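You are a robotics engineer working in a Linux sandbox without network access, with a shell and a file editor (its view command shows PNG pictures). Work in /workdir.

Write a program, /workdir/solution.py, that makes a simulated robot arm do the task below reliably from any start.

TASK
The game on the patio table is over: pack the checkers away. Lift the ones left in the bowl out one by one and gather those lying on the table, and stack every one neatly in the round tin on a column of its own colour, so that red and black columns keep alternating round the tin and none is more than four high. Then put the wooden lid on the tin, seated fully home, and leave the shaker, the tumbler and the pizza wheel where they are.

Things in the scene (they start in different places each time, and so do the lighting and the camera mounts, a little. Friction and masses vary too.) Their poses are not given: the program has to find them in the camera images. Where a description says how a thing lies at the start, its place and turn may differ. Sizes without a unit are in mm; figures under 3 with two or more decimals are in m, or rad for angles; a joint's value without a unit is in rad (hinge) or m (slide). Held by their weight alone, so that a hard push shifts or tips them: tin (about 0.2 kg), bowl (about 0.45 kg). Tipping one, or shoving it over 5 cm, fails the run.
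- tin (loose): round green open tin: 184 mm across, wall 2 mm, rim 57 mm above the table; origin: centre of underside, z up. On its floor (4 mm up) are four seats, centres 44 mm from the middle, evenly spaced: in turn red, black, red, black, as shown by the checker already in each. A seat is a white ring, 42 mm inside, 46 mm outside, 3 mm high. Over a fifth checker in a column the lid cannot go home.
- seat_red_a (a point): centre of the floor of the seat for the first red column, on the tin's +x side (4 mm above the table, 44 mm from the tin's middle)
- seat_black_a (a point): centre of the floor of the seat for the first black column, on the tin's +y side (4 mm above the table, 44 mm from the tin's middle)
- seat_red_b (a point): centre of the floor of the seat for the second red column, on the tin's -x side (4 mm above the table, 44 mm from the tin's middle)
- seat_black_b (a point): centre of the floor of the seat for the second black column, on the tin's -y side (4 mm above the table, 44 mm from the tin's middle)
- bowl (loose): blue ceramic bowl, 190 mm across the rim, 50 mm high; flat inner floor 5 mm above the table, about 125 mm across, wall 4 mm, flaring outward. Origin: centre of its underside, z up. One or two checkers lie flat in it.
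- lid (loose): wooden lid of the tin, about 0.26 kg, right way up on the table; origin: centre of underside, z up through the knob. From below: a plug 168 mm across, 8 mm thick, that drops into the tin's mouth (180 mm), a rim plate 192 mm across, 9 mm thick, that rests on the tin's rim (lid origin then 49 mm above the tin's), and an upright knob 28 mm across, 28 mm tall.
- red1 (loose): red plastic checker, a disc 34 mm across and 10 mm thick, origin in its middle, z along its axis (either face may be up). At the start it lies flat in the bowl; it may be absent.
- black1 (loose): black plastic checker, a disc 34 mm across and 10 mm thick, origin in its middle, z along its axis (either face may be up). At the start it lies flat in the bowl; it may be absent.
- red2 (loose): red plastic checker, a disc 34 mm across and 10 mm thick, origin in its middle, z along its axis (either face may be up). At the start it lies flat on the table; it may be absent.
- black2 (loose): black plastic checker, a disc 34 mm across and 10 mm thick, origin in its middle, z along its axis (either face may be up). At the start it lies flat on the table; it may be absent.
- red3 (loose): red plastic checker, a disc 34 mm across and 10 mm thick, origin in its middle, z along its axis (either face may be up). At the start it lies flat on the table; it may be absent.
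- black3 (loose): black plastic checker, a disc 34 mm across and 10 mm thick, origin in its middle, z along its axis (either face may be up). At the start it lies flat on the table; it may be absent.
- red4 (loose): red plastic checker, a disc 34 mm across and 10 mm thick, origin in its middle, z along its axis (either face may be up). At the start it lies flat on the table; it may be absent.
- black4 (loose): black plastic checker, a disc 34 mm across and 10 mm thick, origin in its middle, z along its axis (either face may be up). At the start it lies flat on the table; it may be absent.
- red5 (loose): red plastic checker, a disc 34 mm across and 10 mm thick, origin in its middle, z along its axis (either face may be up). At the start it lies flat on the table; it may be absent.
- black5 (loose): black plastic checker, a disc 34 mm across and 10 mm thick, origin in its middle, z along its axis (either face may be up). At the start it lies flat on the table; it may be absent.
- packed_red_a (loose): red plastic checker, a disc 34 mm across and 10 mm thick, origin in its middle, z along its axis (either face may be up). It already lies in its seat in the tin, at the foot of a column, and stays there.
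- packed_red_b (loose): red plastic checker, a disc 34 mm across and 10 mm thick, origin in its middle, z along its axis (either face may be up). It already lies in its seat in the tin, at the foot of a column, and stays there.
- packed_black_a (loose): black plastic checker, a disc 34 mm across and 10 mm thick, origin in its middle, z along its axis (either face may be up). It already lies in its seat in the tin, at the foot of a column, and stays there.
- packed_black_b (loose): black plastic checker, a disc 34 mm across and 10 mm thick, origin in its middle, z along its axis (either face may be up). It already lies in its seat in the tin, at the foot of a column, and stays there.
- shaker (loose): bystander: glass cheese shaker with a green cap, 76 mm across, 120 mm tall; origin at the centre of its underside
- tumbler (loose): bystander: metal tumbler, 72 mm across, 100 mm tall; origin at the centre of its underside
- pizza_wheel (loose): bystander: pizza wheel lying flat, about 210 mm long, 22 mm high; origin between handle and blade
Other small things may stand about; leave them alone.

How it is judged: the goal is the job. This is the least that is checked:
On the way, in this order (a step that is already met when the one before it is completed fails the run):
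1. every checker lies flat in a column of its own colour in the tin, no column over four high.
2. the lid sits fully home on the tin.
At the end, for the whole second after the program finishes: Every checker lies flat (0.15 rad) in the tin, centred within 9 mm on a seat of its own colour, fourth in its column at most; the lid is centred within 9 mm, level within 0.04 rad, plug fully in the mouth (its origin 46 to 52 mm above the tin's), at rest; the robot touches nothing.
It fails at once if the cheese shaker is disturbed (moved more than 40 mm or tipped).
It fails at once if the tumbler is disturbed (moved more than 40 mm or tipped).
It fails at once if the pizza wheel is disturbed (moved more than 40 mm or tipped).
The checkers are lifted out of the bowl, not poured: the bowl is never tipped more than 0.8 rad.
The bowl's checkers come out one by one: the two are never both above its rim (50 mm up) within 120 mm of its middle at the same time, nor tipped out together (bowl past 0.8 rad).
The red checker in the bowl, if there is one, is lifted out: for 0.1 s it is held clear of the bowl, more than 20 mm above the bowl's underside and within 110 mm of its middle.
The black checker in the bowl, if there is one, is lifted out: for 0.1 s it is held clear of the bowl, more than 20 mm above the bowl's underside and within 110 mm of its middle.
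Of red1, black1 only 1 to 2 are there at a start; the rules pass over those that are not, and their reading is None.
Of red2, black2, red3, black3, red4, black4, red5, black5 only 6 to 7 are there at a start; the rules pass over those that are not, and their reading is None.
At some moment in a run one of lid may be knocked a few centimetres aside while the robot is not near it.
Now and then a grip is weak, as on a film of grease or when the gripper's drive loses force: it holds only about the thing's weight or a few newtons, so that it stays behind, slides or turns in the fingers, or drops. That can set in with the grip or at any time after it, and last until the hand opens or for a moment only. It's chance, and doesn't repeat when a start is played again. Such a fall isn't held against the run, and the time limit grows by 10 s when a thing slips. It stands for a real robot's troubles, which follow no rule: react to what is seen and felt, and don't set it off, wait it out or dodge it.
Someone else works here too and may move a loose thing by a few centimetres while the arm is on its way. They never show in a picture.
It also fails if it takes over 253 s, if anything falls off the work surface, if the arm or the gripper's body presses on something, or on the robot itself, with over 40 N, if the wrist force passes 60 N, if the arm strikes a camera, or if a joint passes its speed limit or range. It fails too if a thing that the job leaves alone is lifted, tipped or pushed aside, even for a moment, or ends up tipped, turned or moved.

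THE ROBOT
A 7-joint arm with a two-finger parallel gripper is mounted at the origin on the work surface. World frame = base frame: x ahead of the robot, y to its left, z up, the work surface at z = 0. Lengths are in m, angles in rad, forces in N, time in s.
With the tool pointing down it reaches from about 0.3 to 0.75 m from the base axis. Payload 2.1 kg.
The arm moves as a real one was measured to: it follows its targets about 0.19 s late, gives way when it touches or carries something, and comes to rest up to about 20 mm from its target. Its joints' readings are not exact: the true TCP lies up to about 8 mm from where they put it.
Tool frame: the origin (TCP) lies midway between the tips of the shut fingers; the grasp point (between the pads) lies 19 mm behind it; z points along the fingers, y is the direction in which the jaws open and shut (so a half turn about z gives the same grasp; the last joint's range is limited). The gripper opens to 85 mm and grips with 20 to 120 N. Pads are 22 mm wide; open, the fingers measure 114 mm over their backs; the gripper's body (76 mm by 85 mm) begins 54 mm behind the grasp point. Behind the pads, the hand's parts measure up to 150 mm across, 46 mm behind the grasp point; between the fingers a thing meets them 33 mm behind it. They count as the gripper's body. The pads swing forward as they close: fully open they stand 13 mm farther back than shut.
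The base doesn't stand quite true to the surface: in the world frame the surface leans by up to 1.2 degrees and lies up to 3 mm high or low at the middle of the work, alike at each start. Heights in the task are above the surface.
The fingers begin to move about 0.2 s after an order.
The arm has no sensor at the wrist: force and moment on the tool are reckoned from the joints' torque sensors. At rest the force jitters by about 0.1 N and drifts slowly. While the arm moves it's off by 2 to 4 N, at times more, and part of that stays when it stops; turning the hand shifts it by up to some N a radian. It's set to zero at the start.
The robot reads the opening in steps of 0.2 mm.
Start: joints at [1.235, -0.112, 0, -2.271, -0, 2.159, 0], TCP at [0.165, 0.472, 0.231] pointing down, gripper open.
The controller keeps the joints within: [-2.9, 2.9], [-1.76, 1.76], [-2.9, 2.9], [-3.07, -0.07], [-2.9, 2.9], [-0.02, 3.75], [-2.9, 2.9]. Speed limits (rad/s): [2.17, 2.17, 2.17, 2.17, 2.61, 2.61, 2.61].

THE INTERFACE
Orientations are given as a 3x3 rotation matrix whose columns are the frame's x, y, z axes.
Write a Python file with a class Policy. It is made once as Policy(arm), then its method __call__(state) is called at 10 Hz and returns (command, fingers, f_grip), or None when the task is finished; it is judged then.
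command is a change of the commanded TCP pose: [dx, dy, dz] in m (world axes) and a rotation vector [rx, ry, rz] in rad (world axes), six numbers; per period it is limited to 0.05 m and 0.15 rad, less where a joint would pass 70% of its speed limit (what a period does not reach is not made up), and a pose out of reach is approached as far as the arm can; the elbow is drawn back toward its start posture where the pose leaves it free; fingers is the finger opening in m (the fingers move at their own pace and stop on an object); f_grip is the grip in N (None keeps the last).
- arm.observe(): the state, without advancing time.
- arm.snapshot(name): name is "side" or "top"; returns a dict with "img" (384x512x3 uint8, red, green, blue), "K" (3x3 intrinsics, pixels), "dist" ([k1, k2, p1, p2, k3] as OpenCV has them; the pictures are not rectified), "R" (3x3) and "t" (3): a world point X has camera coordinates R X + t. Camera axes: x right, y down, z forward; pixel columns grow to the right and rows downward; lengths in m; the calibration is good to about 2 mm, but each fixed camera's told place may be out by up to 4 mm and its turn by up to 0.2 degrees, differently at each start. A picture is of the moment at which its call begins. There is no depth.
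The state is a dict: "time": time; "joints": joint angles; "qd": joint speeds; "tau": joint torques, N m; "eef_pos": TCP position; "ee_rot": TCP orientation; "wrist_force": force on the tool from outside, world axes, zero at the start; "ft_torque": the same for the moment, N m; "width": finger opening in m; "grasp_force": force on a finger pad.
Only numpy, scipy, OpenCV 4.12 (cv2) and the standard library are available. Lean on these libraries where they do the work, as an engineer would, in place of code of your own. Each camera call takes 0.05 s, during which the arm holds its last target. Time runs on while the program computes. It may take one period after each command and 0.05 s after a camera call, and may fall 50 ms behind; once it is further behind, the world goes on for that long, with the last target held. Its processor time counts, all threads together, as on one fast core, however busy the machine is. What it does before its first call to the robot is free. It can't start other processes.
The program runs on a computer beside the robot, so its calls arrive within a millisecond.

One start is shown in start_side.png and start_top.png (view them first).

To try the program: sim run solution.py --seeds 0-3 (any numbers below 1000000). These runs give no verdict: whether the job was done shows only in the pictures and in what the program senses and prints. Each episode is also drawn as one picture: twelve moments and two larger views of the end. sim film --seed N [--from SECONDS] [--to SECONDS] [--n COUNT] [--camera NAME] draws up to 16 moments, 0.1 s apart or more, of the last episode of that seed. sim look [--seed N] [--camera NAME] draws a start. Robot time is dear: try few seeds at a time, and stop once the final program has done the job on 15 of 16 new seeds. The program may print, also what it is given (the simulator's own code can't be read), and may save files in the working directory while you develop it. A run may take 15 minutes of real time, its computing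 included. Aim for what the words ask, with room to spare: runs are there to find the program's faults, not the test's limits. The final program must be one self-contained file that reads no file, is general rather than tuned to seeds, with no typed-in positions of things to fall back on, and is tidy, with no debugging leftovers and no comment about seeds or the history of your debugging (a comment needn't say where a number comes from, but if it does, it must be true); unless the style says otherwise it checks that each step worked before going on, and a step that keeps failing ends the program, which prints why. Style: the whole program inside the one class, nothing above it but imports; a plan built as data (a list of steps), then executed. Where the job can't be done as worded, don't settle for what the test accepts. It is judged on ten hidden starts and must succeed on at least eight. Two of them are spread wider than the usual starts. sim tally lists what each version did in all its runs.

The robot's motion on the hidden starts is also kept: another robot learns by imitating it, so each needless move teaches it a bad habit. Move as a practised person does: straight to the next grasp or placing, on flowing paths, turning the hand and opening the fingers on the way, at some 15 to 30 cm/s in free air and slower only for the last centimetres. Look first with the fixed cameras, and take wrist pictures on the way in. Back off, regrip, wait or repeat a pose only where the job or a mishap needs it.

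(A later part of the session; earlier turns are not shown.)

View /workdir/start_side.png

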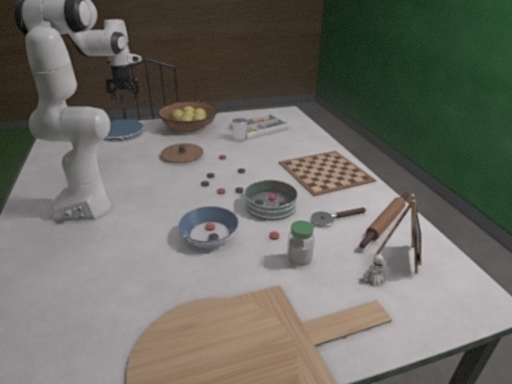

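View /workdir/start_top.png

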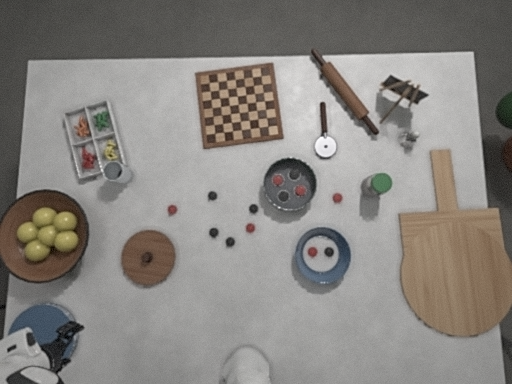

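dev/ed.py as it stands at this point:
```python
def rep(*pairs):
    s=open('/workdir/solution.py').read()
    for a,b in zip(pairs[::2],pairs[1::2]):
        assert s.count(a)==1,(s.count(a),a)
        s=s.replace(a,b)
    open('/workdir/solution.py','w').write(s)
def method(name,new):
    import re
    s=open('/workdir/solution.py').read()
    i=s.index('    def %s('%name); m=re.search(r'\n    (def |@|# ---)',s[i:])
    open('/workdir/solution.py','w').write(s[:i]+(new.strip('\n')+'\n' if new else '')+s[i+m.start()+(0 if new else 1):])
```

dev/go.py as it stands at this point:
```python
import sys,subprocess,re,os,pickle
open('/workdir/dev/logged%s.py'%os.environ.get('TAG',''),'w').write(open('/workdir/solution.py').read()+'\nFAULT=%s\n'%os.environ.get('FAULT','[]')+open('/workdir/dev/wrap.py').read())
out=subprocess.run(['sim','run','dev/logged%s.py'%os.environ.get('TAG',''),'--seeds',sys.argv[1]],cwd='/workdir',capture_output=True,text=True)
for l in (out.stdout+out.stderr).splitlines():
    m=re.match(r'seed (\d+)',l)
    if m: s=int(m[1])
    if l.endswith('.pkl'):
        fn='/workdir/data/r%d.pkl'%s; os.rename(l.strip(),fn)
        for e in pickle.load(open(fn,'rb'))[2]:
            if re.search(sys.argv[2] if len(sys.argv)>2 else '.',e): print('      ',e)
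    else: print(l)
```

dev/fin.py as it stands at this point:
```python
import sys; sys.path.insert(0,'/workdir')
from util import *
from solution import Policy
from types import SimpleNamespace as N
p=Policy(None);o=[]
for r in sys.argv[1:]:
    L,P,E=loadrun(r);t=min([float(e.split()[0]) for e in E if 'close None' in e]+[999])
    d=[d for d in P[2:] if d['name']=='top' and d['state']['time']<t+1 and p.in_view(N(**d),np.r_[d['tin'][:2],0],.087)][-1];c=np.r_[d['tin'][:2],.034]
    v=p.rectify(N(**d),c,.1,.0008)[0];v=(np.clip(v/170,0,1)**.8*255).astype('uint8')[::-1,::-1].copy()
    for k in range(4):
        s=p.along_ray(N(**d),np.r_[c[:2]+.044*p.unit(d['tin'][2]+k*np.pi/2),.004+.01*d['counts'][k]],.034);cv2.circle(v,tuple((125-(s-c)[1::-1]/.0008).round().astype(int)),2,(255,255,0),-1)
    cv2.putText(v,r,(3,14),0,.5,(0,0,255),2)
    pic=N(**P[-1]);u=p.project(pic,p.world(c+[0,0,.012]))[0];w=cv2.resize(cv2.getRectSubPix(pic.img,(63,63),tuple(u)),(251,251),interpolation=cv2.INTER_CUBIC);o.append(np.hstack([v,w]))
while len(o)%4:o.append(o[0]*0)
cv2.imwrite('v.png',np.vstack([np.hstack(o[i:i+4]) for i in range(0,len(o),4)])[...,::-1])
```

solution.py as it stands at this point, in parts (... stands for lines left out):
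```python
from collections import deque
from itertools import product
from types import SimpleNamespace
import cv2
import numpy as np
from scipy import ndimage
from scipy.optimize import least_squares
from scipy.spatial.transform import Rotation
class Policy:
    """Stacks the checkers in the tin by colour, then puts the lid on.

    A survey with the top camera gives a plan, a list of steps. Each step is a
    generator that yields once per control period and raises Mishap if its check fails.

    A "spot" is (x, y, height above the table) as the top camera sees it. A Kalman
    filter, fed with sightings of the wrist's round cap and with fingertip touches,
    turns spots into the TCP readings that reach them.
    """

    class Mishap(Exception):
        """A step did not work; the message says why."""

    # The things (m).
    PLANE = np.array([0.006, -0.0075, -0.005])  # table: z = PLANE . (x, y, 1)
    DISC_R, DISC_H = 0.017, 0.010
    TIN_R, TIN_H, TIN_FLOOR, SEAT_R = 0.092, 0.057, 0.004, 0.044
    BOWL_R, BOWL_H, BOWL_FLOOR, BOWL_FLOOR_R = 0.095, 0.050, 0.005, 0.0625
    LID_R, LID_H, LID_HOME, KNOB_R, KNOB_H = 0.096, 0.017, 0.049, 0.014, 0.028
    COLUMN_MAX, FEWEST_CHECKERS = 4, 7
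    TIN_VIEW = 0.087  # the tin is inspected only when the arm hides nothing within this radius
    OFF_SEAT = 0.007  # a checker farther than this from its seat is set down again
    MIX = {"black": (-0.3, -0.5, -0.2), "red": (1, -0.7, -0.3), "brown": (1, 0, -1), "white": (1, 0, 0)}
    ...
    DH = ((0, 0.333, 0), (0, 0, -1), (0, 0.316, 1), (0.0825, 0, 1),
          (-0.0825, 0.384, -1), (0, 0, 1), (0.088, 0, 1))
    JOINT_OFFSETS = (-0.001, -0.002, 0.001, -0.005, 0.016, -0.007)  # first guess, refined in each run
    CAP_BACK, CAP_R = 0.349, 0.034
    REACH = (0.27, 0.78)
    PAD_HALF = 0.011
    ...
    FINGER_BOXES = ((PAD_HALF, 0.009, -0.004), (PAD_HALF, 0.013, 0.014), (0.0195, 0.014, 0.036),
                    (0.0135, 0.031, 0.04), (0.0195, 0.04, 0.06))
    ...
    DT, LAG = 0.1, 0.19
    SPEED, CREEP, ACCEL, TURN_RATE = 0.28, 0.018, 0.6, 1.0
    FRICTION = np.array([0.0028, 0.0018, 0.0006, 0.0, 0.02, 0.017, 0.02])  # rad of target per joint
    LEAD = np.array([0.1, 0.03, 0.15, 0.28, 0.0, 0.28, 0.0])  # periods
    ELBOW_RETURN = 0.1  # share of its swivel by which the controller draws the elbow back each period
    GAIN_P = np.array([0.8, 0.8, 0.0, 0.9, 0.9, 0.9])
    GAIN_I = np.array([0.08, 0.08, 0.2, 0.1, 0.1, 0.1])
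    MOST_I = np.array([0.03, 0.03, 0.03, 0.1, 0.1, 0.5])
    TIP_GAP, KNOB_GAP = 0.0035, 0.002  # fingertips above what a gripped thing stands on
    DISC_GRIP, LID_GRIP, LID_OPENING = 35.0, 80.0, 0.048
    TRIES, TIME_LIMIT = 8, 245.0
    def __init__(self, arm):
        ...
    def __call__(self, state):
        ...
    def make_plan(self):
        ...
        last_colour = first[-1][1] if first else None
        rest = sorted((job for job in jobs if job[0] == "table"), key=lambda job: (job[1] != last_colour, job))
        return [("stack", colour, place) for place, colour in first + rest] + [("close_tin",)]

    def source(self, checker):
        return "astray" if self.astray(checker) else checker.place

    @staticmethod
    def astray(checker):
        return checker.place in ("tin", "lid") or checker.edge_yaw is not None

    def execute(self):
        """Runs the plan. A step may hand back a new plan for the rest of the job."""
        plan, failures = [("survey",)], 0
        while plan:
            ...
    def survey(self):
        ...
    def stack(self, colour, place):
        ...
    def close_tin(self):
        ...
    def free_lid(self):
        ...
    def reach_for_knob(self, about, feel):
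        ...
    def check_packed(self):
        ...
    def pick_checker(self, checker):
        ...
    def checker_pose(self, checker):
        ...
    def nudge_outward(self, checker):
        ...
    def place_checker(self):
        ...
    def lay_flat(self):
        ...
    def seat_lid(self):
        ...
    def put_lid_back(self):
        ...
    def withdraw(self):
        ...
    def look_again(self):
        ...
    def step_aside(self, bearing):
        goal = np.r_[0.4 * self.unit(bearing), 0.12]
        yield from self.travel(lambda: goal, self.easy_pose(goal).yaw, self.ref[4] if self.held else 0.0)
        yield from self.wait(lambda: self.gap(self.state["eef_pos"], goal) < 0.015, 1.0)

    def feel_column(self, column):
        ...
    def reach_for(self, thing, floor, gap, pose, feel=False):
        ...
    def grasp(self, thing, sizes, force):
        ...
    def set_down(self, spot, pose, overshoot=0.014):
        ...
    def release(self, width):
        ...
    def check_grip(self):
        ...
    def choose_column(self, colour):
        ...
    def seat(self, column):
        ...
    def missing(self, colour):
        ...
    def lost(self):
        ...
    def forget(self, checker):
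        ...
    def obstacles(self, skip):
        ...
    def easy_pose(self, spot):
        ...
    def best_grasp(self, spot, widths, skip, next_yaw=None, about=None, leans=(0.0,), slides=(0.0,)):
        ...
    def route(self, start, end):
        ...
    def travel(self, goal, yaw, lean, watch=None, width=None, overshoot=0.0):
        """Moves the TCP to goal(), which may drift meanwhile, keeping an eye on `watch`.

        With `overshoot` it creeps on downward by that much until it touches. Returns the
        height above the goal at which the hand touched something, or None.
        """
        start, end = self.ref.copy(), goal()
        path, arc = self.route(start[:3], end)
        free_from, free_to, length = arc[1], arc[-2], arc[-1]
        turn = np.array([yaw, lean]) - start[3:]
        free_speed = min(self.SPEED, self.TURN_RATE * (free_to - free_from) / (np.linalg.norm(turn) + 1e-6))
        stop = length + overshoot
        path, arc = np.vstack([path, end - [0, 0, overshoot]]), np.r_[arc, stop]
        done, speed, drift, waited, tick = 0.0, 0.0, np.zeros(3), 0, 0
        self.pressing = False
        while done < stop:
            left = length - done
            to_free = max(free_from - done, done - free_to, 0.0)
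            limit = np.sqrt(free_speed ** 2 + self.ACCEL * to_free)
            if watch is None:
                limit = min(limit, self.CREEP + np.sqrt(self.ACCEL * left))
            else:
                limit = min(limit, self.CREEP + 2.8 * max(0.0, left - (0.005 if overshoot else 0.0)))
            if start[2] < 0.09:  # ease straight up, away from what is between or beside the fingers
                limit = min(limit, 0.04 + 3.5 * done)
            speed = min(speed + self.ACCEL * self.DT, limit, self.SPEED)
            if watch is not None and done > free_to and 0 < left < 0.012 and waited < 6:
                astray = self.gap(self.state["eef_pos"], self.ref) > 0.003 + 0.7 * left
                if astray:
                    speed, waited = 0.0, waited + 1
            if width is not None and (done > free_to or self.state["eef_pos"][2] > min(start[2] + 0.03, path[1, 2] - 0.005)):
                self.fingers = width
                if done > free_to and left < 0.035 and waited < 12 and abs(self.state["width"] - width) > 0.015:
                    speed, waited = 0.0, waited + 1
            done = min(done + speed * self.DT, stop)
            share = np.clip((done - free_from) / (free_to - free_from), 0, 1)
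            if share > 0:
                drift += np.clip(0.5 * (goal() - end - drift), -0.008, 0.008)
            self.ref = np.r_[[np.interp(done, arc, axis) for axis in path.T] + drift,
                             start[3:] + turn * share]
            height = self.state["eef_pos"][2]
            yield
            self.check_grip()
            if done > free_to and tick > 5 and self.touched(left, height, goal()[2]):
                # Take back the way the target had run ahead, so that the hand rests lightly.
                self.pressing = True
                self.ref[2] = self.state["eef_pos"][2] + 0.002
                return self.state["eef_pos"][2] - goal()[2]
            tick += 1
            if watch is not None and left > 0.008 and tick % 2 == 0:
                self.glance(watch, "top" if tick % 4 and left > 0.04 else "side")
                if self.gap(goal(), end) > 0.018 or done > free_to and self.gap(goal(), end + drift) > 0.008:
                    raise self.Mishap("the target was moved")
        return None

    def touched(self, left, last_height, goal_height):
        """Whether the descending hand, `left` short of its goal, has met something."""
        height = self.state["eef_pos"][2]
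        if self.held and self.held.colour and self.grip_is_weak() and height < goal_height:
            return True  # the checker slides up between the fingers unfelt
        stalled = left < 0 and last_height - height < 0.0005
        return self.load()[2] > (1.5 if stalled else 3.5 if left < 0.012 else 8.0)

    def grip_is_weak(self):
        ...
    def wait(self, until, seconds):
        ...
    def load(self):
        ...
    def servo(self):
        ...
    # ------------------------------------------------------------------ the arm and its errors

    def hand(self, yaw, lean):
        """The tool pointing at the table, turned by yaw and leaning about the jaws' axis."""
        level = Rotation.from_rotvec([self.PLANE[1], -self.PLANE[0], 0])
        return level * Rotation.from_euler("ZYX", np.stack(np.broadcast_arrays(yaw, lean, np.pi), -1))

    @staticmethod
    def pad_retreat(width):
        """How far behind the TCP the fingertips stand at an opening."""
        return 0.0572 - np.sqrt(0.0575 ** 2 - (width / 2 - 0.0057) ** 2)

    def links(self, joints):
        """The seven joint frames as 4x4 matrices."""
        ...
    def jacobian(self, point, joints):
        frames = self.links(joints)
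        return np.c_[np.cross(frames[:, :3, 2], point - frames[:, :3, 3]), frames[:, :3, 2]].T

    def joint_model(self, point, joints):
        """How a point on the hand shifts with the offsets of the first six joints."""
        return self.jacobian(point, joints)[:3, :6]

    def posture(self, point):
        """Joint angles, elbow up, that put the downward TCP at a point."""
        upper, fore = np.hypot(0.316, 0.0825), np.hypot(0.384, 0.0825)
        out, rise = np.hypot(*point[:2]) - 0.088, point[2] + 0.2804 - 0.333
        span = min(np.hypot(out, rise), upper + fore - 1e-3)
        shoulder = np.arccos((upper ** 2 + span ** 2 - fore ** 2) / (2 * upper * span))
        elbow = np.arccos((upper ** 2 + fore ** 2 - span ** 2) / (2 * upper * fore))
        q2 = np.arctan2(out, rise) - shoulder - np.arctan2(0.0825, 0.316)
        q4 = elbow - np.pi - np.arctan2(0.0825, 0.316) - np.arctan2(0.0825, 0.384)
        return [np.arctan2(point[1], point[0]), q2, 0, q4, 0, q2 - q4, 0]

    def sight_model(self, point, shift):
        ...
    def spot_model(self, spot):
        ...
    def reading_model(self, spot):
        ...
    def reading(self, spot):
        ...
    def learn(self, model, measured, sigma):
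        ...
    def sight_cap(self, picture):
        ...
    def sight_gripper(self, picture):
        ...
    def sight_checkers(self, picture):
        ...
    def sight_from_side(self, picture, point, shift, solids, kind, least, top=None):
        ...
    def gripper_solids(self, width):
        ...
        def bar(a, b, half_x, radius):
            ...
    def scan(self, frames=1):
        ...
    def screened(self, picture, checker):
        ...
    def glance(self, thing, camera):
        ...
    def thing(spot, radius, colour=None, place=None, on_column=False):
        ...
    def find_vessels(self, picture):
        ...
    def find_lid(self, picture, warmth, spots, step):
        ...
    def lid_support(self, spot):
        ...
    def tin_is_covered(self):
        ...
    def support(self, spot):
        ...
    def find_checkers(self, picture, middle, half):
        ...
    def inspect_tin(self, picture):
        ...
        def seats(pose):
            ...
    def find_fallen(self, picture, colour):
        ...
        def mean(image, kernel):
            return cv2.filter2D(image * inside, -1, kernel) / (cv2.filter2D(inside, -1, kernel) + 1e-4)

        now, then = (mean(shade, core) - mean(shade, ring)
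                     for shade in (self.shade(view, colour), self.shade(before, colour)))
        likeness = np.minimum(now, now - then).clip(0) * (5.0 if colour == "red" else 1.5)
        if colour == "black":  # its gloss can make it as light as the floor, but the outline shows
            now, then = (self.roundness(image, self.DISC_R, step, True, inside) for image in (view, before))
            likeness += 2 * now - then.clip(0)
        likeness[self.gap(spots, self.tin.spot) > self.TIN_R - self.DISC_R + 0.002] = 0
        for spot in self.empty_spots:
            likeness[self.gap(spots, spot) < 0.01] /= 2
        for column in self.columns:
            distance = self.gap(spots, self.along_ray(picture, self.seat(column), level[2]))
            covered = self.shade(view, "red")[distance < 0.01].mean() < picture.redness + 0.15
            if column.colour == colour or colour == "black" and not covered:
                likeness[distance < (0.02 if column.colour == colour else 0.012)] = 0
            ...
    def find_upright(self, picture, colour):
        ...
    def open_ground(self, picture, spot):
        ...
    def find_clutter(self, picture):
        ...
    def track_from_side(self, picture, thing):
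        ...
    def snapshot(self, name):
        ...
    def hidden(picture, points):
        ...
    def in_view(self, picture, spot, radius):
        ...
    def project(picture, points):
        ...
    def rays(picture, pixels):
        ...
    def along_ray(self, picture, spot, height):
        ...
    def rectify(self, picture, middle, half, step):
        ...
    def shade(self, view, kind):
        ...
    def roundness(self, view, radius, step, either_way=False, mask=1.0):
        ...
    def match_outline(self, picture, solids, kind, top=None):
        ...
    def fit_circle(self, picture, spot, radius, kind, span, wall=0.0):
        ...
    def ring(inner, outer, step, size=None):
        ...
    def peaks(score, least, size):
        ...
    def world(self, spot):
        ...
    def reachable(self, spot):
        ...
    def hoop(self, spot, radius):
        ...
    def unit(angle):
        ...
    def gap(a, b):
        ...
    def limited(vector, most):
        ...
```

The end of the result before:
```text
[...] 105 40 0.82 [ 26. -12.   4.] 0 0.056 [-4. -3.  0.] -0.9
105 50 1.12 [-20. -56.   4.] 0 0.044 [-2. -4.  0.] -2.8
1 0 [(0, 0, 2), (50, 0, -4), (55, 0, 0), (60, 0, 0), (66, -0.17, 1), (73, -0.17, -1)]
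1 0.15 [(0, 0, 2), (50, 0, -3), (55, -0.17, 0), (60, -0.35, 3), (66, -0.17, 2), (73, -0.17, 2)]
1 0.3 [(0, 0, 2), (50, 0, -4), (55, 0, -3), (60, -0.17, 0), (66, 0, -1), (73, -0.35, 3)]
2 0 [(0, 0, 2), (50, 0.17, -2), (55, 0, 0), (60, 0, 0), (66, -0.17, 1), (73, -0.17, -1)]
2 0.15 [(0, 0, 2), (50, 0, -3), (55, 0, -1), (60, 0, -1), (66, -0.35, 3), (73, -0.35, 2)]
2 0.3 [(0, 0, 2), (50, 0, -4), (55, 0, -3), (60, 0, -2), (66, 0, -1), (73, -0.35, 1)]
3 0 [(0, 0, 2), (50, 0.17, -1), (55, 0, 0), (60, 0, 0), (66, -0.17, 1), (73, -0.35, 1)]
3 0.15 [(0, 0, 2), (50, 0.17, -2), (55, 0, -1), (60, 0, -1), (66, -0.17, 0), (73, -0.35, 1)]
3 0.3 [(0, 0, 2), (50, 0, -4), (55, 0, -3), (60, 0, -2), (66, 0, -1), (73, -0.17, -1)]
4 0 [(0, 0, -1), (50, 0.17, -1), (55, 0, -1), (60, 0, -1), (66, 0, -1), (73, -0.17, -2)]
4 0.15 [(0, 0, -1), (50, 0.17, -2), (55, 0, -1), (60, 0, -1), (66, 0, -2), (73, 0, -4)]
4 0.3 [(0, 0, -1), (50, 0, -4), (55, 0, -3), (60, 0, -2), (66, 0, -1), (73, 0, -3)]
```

```bash
cd /workdir/dev && python3 - <<'E'
from ed import *
rep('''likeness[distance < (0.02 if column.colour == colour else 0.012)] = 0''','''likeness[distance < 0.021] = 0''')
E
F='INJ|early (None|-?[3-9])|[1-9].. TIN|FALL|NUDG|room (-|[0-3]\.)|lean -?0.[1-4]'
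(TAG=a FAULT="[(1,.16,(.07,.3)),(5,.15,(.07,.3)),(0,.25,(.1,.3))]" python3 go.py 20 "$F" > a.log &
TAG=b FAULT="[(3,.17,(.07,.3)),(8,.13,(.07,.3))]" python3 go.py 13 "$F" > b.log &
TAG=c FAULT="[(2,.2,(.07,.3)),(8,.15,(.07,.3))]" python3 go.py 11 "$F" > c.log &
 wait); cat a.log b.log c.log; python3 fin.py 20 13 11
```

View /workdir/dev/v.png

```text
seed 20: ran (143.97 s, 1.02 s of it while the program computed)
  peaks (forces smoothed over 0.04 s; joint_speed as a share of its limit): {'wrist_N': 10.87, 'joint_speed': 0.57}; upsets: ['red2 was moved 26 mm at 4.4 s']
  printed:
    10.2 s, stack black bowl: it slipped out of the fingers
    59.0 s, stack black table: it slipped out of the fingers
    121.6 s, close_tin: it slipped out of the fingers
    Done: columns of [2, 4, 3, 3], lid home.
       9.6 INJECT
       15.0 FALLEN black 0.88 [-23.8 -46.1   4. ]
       18.2 FALLEN black 0.72 [-31.8 -46.1   4. ]
       26.4 pose [560.3 -80.2   7.5] yaw 0.90 lean 0.0 w 50 room -2.3 slide 5
       26.4 NUDGE
       30.9 pose [551.3 -92.    7.5] yaw 1.03 lean 0.2 w 44 room 2.1 slide 0
       36.2 pose [590.2 -77.6  17.5] yaw 1.63 lean 0.2 w 46 room 12.8 slide 0
       58.4 INJECT
       61.3 FALLEN black 0.84 [34.3 46.1  4. ]
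       64.4 FALLEN black 0.82 [32.3 46.1  4. ]
       72.1 pose [618.4  12.    7.5] yaw 0.98 lean 0.0 w 44 room 0.7 slide 5
       72.1 NUDGE
       76.4 pose [623.5  18.8   7.5] yaw 0.91 lean -0.2 w 50 room 2.0 slide 0
       82.8 pose [590.2 -77.6  27.5] yaw -1.33 lean -0.2 w 46 room 13.0 slide 0
       120.9 INJECT
       140.8 down early -8.2 err [-0.9  0.1] corr [ 4.2 -2.9  2.6] load [-0.8  0.5  2.7 -0.1  0.2 -0.1]
seed 20 drawn, picture: /workdir/pics/film_87_20.png
1 run
seed 13: ran (95.79 s, 0.79 s of it while the program computed)
  peaks (forces smoothed over 0.04 s; joint_speed as a share of its limit): {'wrist_N': 6.71, 'joint_speed': 0.46}; upsets: ['red2 was moved 32 mm at 1.8 s', 'lid knocked at 51.2 s']
  printed:
    13.6 s, stack red table: it stayed behind
    17.3 s, stack red table: it slipped out of the fingers
    53.2 s, stack black table: it slipped out of the fingers
    Done: columns of [3, 2, 4, 3], lid home.
       9.3 down early -3.6 err [-1.4  0.4] corr [ 2.7 -5.   3.1] load [-0.6 -0.8  1.   0.1 -0.  -0.1]
       16.7 INJECT
       52.6 INJECT
       58.4 FALLEN black 1.13 [42.4 44.1  4. ]
       59.0 pose [684.9  24.9   7.5] yaw 0.76 lean 0.0 w 44 room -0.8 slide 0
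       92.8 down early -8.1 err [-0.1  0.7] corr [ 1.7 -5.8  2.5] load [-0.1  1.1  2.4 -0.1  0.1 -0.2]
seed 13 drawn, picture: /workdir/pics/film_89_13.png
1 run
seed 11: ran (103.29 s, 0.69 s of it while the program computed)
  peaks (forces smoothed over 0.04 s; joint_speed as a share of its limit): {'wrist_N': 7.2, 'joint_speed': 0.6}; upsets: ['lid knocked at 27.2 s']
  printed:
    17.1 s, stack black table: it slipped out of the fingers
    68.5 s, stack red table: it slipped out of the fingers
    Done: columns of [2, 3, 3, 4], lid home.
       16.5 INJECT
       21.6 FALLEN black 1.61 [24.1 46.1  4. ]
       22.2 pose [530.1  33.3   7.5] yaw 0.94 lean 0.0 w 56 room -2.1 slide 5
       22.2 NUDGE
       27.3 pose [538.4  45.    7.5] yaw 1.04 lean -0.2 w 44 room 2.2 slide 0
       32.7 pose [498.6  30.5  17.5] yaw 1.82 lean -0.2 w 46 room 12.7 slide 0
       42.6 down early -5.0 err [ 2.6 -0.5] corr [10.8 -2.6  2.4] load [-0.1 -0.6  5.1 -0.1  0.3 -0. ]
       67.8 INJECT
       70.8 FALLEN red 1.07 [36.5 69.6  4. ]
       71.4 pose [542.5  56.7   7.5] yaw 1.06 lean -0.3 w 44 room -0.9 slide 0
       78.0 TIN shift [ 2.1 10.7  0. ]
       78.0 pose [551.    7.3  17.5] yaw 0.73 lean -0.3 w 46 room 6.8 slide 0
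       100.2 down early -8.4 err [1.5 0.2] corr [ 9.8 -4.7  2.9] load [-1.8  0.3  3.2 -0.2  0.4 -0.1]
seed 11 drawn, picture: /workdir/pics/film_88_11.png
1 run
```

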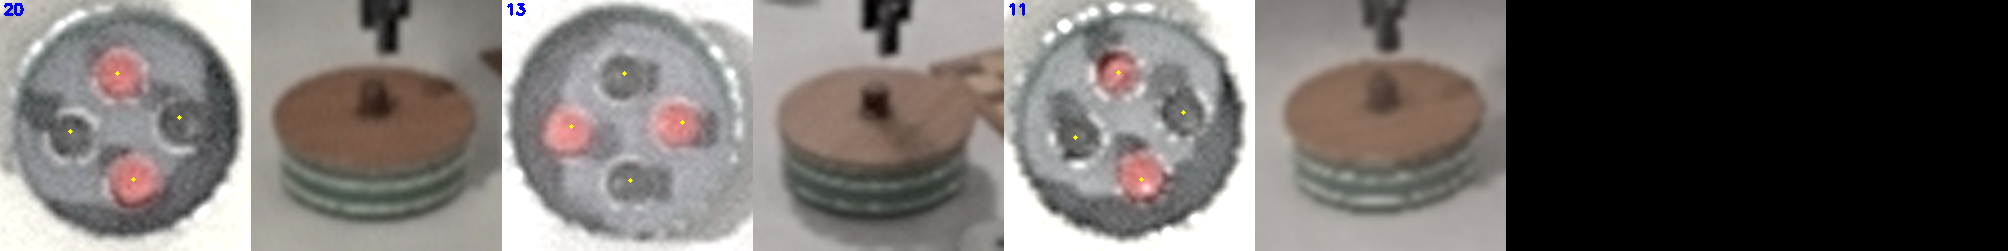

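```bash
cd /workdir && awk 'length>116{print NR": "length": "$0}' solution.py; python3 -m pyflakes solution.py 2>&1 | head; python3 - <<'E'
import re,ast
s=open('solution.py').read();t=ast.parse(s)
names=set(re.findall(r'def (\w+)',s))|set(re.findall(r'\b[A-Z][A-Z_]+\b',s))|set(re.findall(r'self\.(\w+)',s))
print([n for n in names if len(re.findall(r'\b%s\b'%n,s))<2])
for f in ast.walk(t):
    if isinstance(f,ast.FunctionDef):
        st={n.id for n in ast.walk(f) if isinstance(n,ast.Name) and isinstance(n.ctx,ast.Store)}|{a.arg for a in f.args.args};ld={n.id for n in ast.walk(f) if isinstance(n,ast.Name) and isinstance(n.ctx,ast.Load)}
        if st-ld-{'_'}: print(f.name,st-ld)
E
wc -l solution.py; sed -n 140,300p solution.py
```

```text
588: 125:             if width is not None and (done > free_to or self.state["eef_pos"][2] > min(start[2] + 0.03, path[1, 2] - 0.005)):
971: 120:                 if quality > (0.5 if colour == "red" else 0.7) and all(self.gap(spot, c.spot) > 0.02 for c in checkers):
1019: 120:             if self.gap(top, self.seat(column)) > self.OFF_SEAT and sure and not listed and (extra or column.count > 1):
1021: 120:                 self.loose.append(self.thing([*top[:2], self.seat(column)[2]], self.DISC_R, column.colour, "tin", True))
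1157: 117:         match = cv2.resize(np.nan_to_num(match, posinf=0, neginf=0), None, fx=5, fy=5, interpolation=cv2.INTER_CUBIC)
1186: 121:                  (joint[3], joint[4], 0.07), ((joint[3] + joint[4]) / 2 + 0.03 * across, joint[4] + 0.07 * across, 0.06),
['XZ', 'WARP_FILL_OUTLIERS', 'ZYX', 'BORDER_REPLICATE', 'TM_CCOEFF_NORMED', '__init__', 'INTER_LINEAR', 'TM_CCORR', '__call__']
posture {'self'}
1343 solution.py
            if plan and self.state["time"] > self.TIME_LIMIT:
                print(f"Stopping: out of time with {len(plan)} steps left.")
                return
        print(f"Done: columns of {[c.count for c in self.columns]}, lid home.")

    # ------------------------------------------------------------------ the steps

    def survey(self):
        picture = self.scan()
        yield
        if not self.columns:
            raise self.Mishap("cannot find the tin, the bowl and the lid")
        self.totals = {colour: -self.missing(colour) for colour in self.totals}
        self.clutter, self.lid_rest = self.find_clutter(picture), self.lid.spot
        self.sight_checkers(self.snapshot("side"))
        return self.make_plan()

    def stack(self, colour, place):
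        """Takes one checker of this colour and sets it on a column of its own."""
        if self.held is None:
            wanted = [c for c in self.loose if (c.colour, self.source(c)) == (colour, place)]
            if not wanted or place != "astray" and any(map(self.astray, self.loose)):
                yield
                return self.make_plan()
            yield from self.pick_checker(min(wanted, key=lambda c: self.gap(c.spot, self.ref)))
        if self.held.size == self.DISC_H:
            yield from self.lay_flat()
            raise self.Mishap("the checker stood on its edge")
        yield from self.place_checker()

    def close_tin(self):
        """Makes sure on the way to the lid that all is packed, then seats the lid."""
        if self.held is None:
            if not self.lid.sighted:
                self.unsure_at = self.lid.spot
                raise self.Mishap("cannot see the lid")
            if self.lid_support(self.lid.spot)[0] is not None:
                return [("free_lid",)]
            for column in self.columns:
                if column.brushed and column.colour == "black":
                    yield from self.feel_column(column)
            yield from self.reach_for_knob(0.0, feel=False)  # the jaws centre it along y, the least certain way
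            self.scan()
            if self.loose:
                return self.make_plan()
            self.check_packed()
            self.lid_rest = self.lid.spot
            yield from self.grasp(self.lid, (2 * self.KNOB_R,), self.LID_GRIP)
        yield from self.seat_lid()
        yield from self.withdraw()

    def free_lid(self):
        """Feels whether a lid that slipped lies fully home; if not, returns it to the table."""
        if self.held is None:
            vessel, _ = self.lid_support(self.lid.spot)
            if vessel is None or not self.lid.sighted:
                yield
                return self.make_plan()
            slope = vessel.spot - self.lid.spot
            height = yield from self.reach_for_knob(np.arctan2(slope[1], slope[0]), feel=True)
            if self.gap(self.lid.spot, self.tin.spot) < 0.012 and abs(height - self.LID_HOME) < 0.0025:
                yield from self.withdraw()
                return None
            yield from self.grasp(self.lid, (2 * self.KNOB_R,), self.LID_GRIP)
        yield from self.put_lid_back()
        return self.make_plan()

    def reach_for_knob(self, about, feel):
        """Brings the fingers round the knob, the hand's yaw along `about`. Returns the lid's height."""
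        pose = self.best_grasp(self.lid.spot + [0, 0, self.LID_H], (self.LID_OPENING,), self.lid, about=about)
        yield from self.reach_for(self.lid, self.LID_H, self.KNOB_GAP, pose, feel)
        return self.lid.spot[2]

    def check_packed(self):
        if self.lost() or not all(c.checked for c in self.columns):
            self.unsure_at = self.tin.spot
            raise self.Mishap("not every checker has been seen in its column")
        if sum(c.count - 1 for c in self.columns) < self.FEWEST_CHECKERS:
            self.unsure_at = self.lid.spot
            raise self.Mishap("too few checkers have been found")

    def pick_checker(self, checker):
        pose, in_tin = self.checker_pose(checker), checker.place == "tin"
        on_tin_floor = in_tin and not checker.on_column
        for column in self.columns:
            column.brushed |= in_tin and column.count > 1 and self.gap(self.seat(column), checker.spot) < 0.055
        try:
            if on_tin_floor and pose.room < 0.001 and 0.03 < self.gap(checker.spot, self.tin.spot) < 0.06:
                yield from self.nudge_outward(checker)
                pose = self.checker_pose(checker)
            yield from self.reach_for(checker, 0.0, self.TIP_GAP - 0.009 * abs(pose.lean), pose, on_tin_floor)
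            yield from self.grasp(checker, (2 * self.DISC_R, self.DISC_H), self.DISC_GRIP)
        except self.Mishap:
            if self.unsure_at is not None:
                self.forget(checker)
            raise
        self.forget(checker)
        if in_tin and pose.room < 0.004:  # so tight that the tin may have shifted
            self.unsure_at = self.tin.spot
            yield from self.look_again()

    def checker_pose(self, checker):
        outward = self.seat(self.choose_column(checker.colour)) - self.tin.spot
        return self.best_grasp(checker.spot + [0, 0, self.TIP_GAP], (0.056, 0.05, 0.044), checker,
                               next_yaw=np.arctan2(outward[1], outward[0]), about=checker.edge_yaw,
                               leans=(0, 0.17, -0.17, 0.35, -0.35), slides=(0, 0.005, -0.005))

    def nudge_outward(self, checker):
        """Slides a checker that is wedged between two columns to where the fingers fit round it."""
        offset, first_gap = checker.spot - self.tin.spot, self.tin.turn + np.pi / 4
        angle = first_gap + np.pi / 2 * round((np.arctan2(offset[1], offset[0]) - first_gap) / (np.pi / 2))
        outward = np.r_[self.unit(angle), 0]
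        start = self.tin.spot + [0, 0, self.TIN_FLOOR + 0.006]
        pose = self.best_grasp(start, (0.0,), checker, about=angle)
        early = yield from self.travel(lambda: self.reading(start), pose.yaw, 0.0, watch=self.tin, width=0.0)
        if early is not None:
            self.unsure_at = self.tin.spot
            raise self.Mishap("something lies in the middle of the tin")
        free_at = 0.066
        for reach in np.linspace(0, free_at - self.DISC_R - self.PAD_HALF, 16):
            self.ref[:3] = self.reading(start + reach * outward)
            yield
        yield from self.wait(lambda: self.gap(self.state["eef_pos"], self.ref) < 0.002, 0.6)
        checker.spot = checker.spot + (free_at - offset @ outward) * outward

    def place_checker(self):
        column = self.choose_column(self.held.colour)
        pose = self.best_grasp(self.seat(column) + [0, 0, self.TIP_GAP], (0.046,), column,
                               leans=(self.ref[4],))
        early = yield from self.set_down(lambda: self.seat(column), pose)
        if early is not None and early > 0.018:
            self.unsure_at = self.tin.spot
            raise self.Mishap("something is in the way of the column")
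        landed = early is not None and abs(early) < 0.006
        column.count, column.checked, column.brushed = column.count + int(landed), False, False
        yield from self.release(pose.width)
        if not landed:
            self.unsure_at = self.seat(column)
            raise self.Mishap("the checker did not land at the column's height")

    def lay_flat(self):
        """Stands a checker held by its faces on a free part of the table and tips it over."""
        spots = np.mgrid[0.36:0.6:0.02, -0.3:0.3:0.02, 0:1].reshape(3, -1).T
        room = self.gap(spots[:, None], self.obstacles(None)).min(axis=1)
        spot = spots[np.argmax(room.clip(0, 0.1) - 0.02 * self.gap(spots, self.ref))]
        pose = self.best_grasp(spot, (0.05,), None)
        yield from self.set_down(lambda: spot, pose)
        yield from self.release(pose.width)
        jaw = self.state["ee_rot"][:, 1]
        for step in [np.array([0, 0, 0.003])] * 6 + [0.003 * jaw] * 12:
            self.ref[:3] += step
            self.pressing = False
            yield
        self.unsure_at = spot

    def seat_lid(self):
        """Lowers the lid. If its plug catches on the rim, tries a little to each side, then puts it back."""
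        pose = self.easy_pose(self.tin.spot)
        shift, away = np.array([0, 0, self.TIN_H]), None
        for quarter in (0, 1, -1, 2, None):
            early = yield from self.set_down(lambda: self.tin.spot + shift, pose, 0.024)
```

```bash
cd /workdir/dev && python3 - <<'E'
from ed import *
rep('''        goal = np.r_[0.4 * self.unit(bearing), 0.12]
''','''        goal, points = np.r_[0.4 * self.unit(bearing), 0.0], self.obstacles(None)
        goal[2] = 0.06 + points[self.gap(points, goal) < 0.15, 2].max(initial=0.06)
''','''            if width is not None and (done > free_to or self.state["eef_pos"][2] > min(start[2] + 0.03, path[1, 2] - 0.005)):
''','''            height = self.state["eef_pos"][2]
            if width is not None and (done > free_to or height > min(start[2] + 0.03, path[1, 2] - 0.005)):
''','''            height = self.state["eef_pos"][2]
            yield
            self.check_grip()''','''            yield
            self.check_grip()''','''                if quality > (0.5 if colour == "red" else 0.7) and all(self.gap(spot, c.spot) > 0.02 for c in checkers):
''','''                distinct = all(self.gap(spot, c.spot) > 0.02 for c in checkers)
                if distinct and quality > (0.5 if colour == "red" else 0.7):
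''','''            if self.gap(top, self.seat(column)) > self.OFF_SEAT and sure and not listed and (extra or column.count > 1):
''','''            off_seat = sure and self.gap(top, self.seat(column)) > self.OFF_SEAT
            if off_seat and not listed and (extra or column.count > 1):
''','''                self.loose.append(self.thing([*top[:2], self.seat(column)[2]], self.DISC_R, column.colour, "tin", True))
''','''                spot = [*top[:2], self.seat(column)[2]]
                self.loose.append(self.thing(spot, self.DISC_R, column.colour, "tin", on_column=True))
''','''        match = cv2.resize(np.nan_to_num(match, posinf=0, neginf=0), None, fx=5, fy=5, interpolation=cv2.INTER_CUBIC)
''','''        match = np.nan_to_num(match, posinf=0, neginf=0)
        match = cv2.resize(match, None, fx=5, fy=5, interpolation=cv2.INTER_CUBIC)
''','''(joint[3], joint[4], 0.07), ((joint[3]''','''(joint[3], joint[4], 0.07),
                 ((joint[3]''','''    def posture(self, point):''','''    @staticmethod
    def posture(point):''','''    filter, fed with sightings of the wrist's round cap and with fingertip touches,
    turns spots into the TCP readings that reach them.''','''    filter, fed with sightings of the wrist's round cap and of the gripper and with
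    fingertip touches, turns spots into the TCP readings that reach them.''')
E
F='early (None|-?[3-9])|[1-9].. TIN|MISS|FALL|NUDG|room (-|[0-3]\.)|lean -?0.[1-4]'
(TAG=a python3 go.py 200-201 "$F" > a.log & TAG=b python3 go.py 202-203 "$F" > b.log & TAG=c python3 go.py 204-205 "$F" > c.log & TAG=d python3 go.py 206-207 "$F" > d.log & wait); cat [a-d].log | grep -v -E 'drawn|run$'; python3 fin.py 200 201 202 203 204 205 206 207
```

View /workdir/dev/v.png

```text
seed 200: ran (78.15 s, 0.6 s of it while the program computed)
  peaks (forces smoothed over 0.04 s; joint_speed as a share of its limit): {'wrist_N': 7.74, 'joint_speed': 0.52}
  printed:
    53.1 s, stack red table: it stayed behind
    Done: columns of [3, 3, 3, 3], lid home.
       75.2 down early -7.7 err [-0.7 -1. ] corr [8.4 1.6 2.3] load [-0.4  1.4  2.9 -0.2  0.1 -0.1]
seed 201: ran (65.39 s, 0.49 s of it while the program computed)
  peaks (forces smoothed over 0.04 s; joint_speed as a share of its limit): {'wrist_N': 6.83, 'joint_speed': 0.51}; upsets: ['lid knocked at 38.1 s']
  printed:
    Done: columns of [2, 3, 3, 3], lid home.
       48.5 FALLEN red 0.63 [-25.4 -12.3   4. ]
       62.5 down early -8.3 err [ 1.2 -1. ] corr [ 4.1 -6.   2.4] load [-1.5  0.3  3.  -0.2  0.3 -0. ]
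seed 202: ran (62.61 s, 0.51 s of it while the program computed)
  peaks (forces smoothed over 0.04 s; joint_speed as a share of its limit): {'wrist_N': 7.1, 'joint_speed': 0.5}; upsets: ['lid knocked at 19.1 s']
  printed:
    Done: columns of [3, 3, 2, 3], lid home.
       46.5 MISSING 0 -1 rta bta
       59.7 down early -8.1 err [0.5 0.2] corr [ 4.9 -1.6  2.7] load [-1.9 -1.2  1.6 -0.  -0.  -0.2]
seed 203: ran (72.71 s, 0.76 s of it while the program computed)
  peaks (forces smoothed over 0.04 s; joint_speed as a share of its limit): {'wrist_N': 7.83, 'joint_speed': 0.48}; upsets: ['red3 was moved 23 mm at 9.1 s', 'lid knocked at 23.1 s']
  printed:
    Done: columns of [3, 3, 3, 3], lid home.
       69.7 down early -7.8 err [-1.1 -0.7] corr [ 7.5 -5.8  2.3] load [-1.1 -0.1  1.6 -0.1 -0.1  0. ]
seed 204: ran (82.15 s, 0.55 s of it while the program computed)
  peaks (forces smoothed over 0.04 s; joint_speed as a share of its limit): {'wrist_N': 14.31, 'joint_speed': 0.57}; upsets: ['lid knocked at 49.4 s']
  printed:
    Done: columns of [3, 4, 3, 3], lid home.
       79.2 down early -8.3 err [ 1.7 -1.1] corr [ 2.  -2.5  2.6] load [ 0.1  1.2  2.6  0.1  0.1 -0. ]
seed 205: ran (70.48 s, 0.68 s of it while the program computed)
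  peaks (forces smoothed over 0.04 s; joint_speed as a share of its limit): {'wrist_N': 7.3, 'joint_speed': 0.43}; upsets: ['red2 was moved 21 mm at 9.9 s', 'lid knocked at 43.7 s']
  printed:
    12.7 s, stack red table: the target was moved
    Done: columns of [3, 3, 3, 2], lid home.
       22.9 FALLEN red 0.65 [20.  56.4  4. ]
       67.5 down early -7.8 err [ 1.2 -0.8] corr [ 4.5 -5.7  2.5] load [-0.6  0.3  2.  -0.2  0.2 -0. ]
seed 206: ran (63.22 s, 0.62 s of it while the program computed)
  peaks (forces smoothed over 0.04 s; joint_speed as a share of its limit): {'wrist_N': 7.01, 'joint_speed': 0.37}; upsets: ['black2 was moved 22 mm at 2.8 s', 'lid knocked at 51.0 s']
  printed:
    51.5 s, close_tin: the target was moved
    Done: columns of [2, 3, 3, 3], lid home.
       60.3 down early -8.0 err [-0.4  0.3] corr [ 7.4 -2.9  2.8] load [-1.2 -0.7  1.6 -0.3  0.2 -0.1]
seed 207: ran (70.46 s, 0.46 s of it while the program computed)
  peaks (forces smoothed over 0.04 s; joint_speed as a share of its limit): {'wrist_N': 7.06, 'joint_speed': 0.44}; upsets: ['black2 was moved 16 mm at 7.1 s', 'lid knocked at 7.4 s']
  printed:
    Done: columns of [2, 4, 3, 3], lid home.
       67.5 down early -9.3 err [2.3 0.7] corr [ 9.1 -5.5  2.3] load [-1.5  0.3  1.9  0.  -0.1  0. ]
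```

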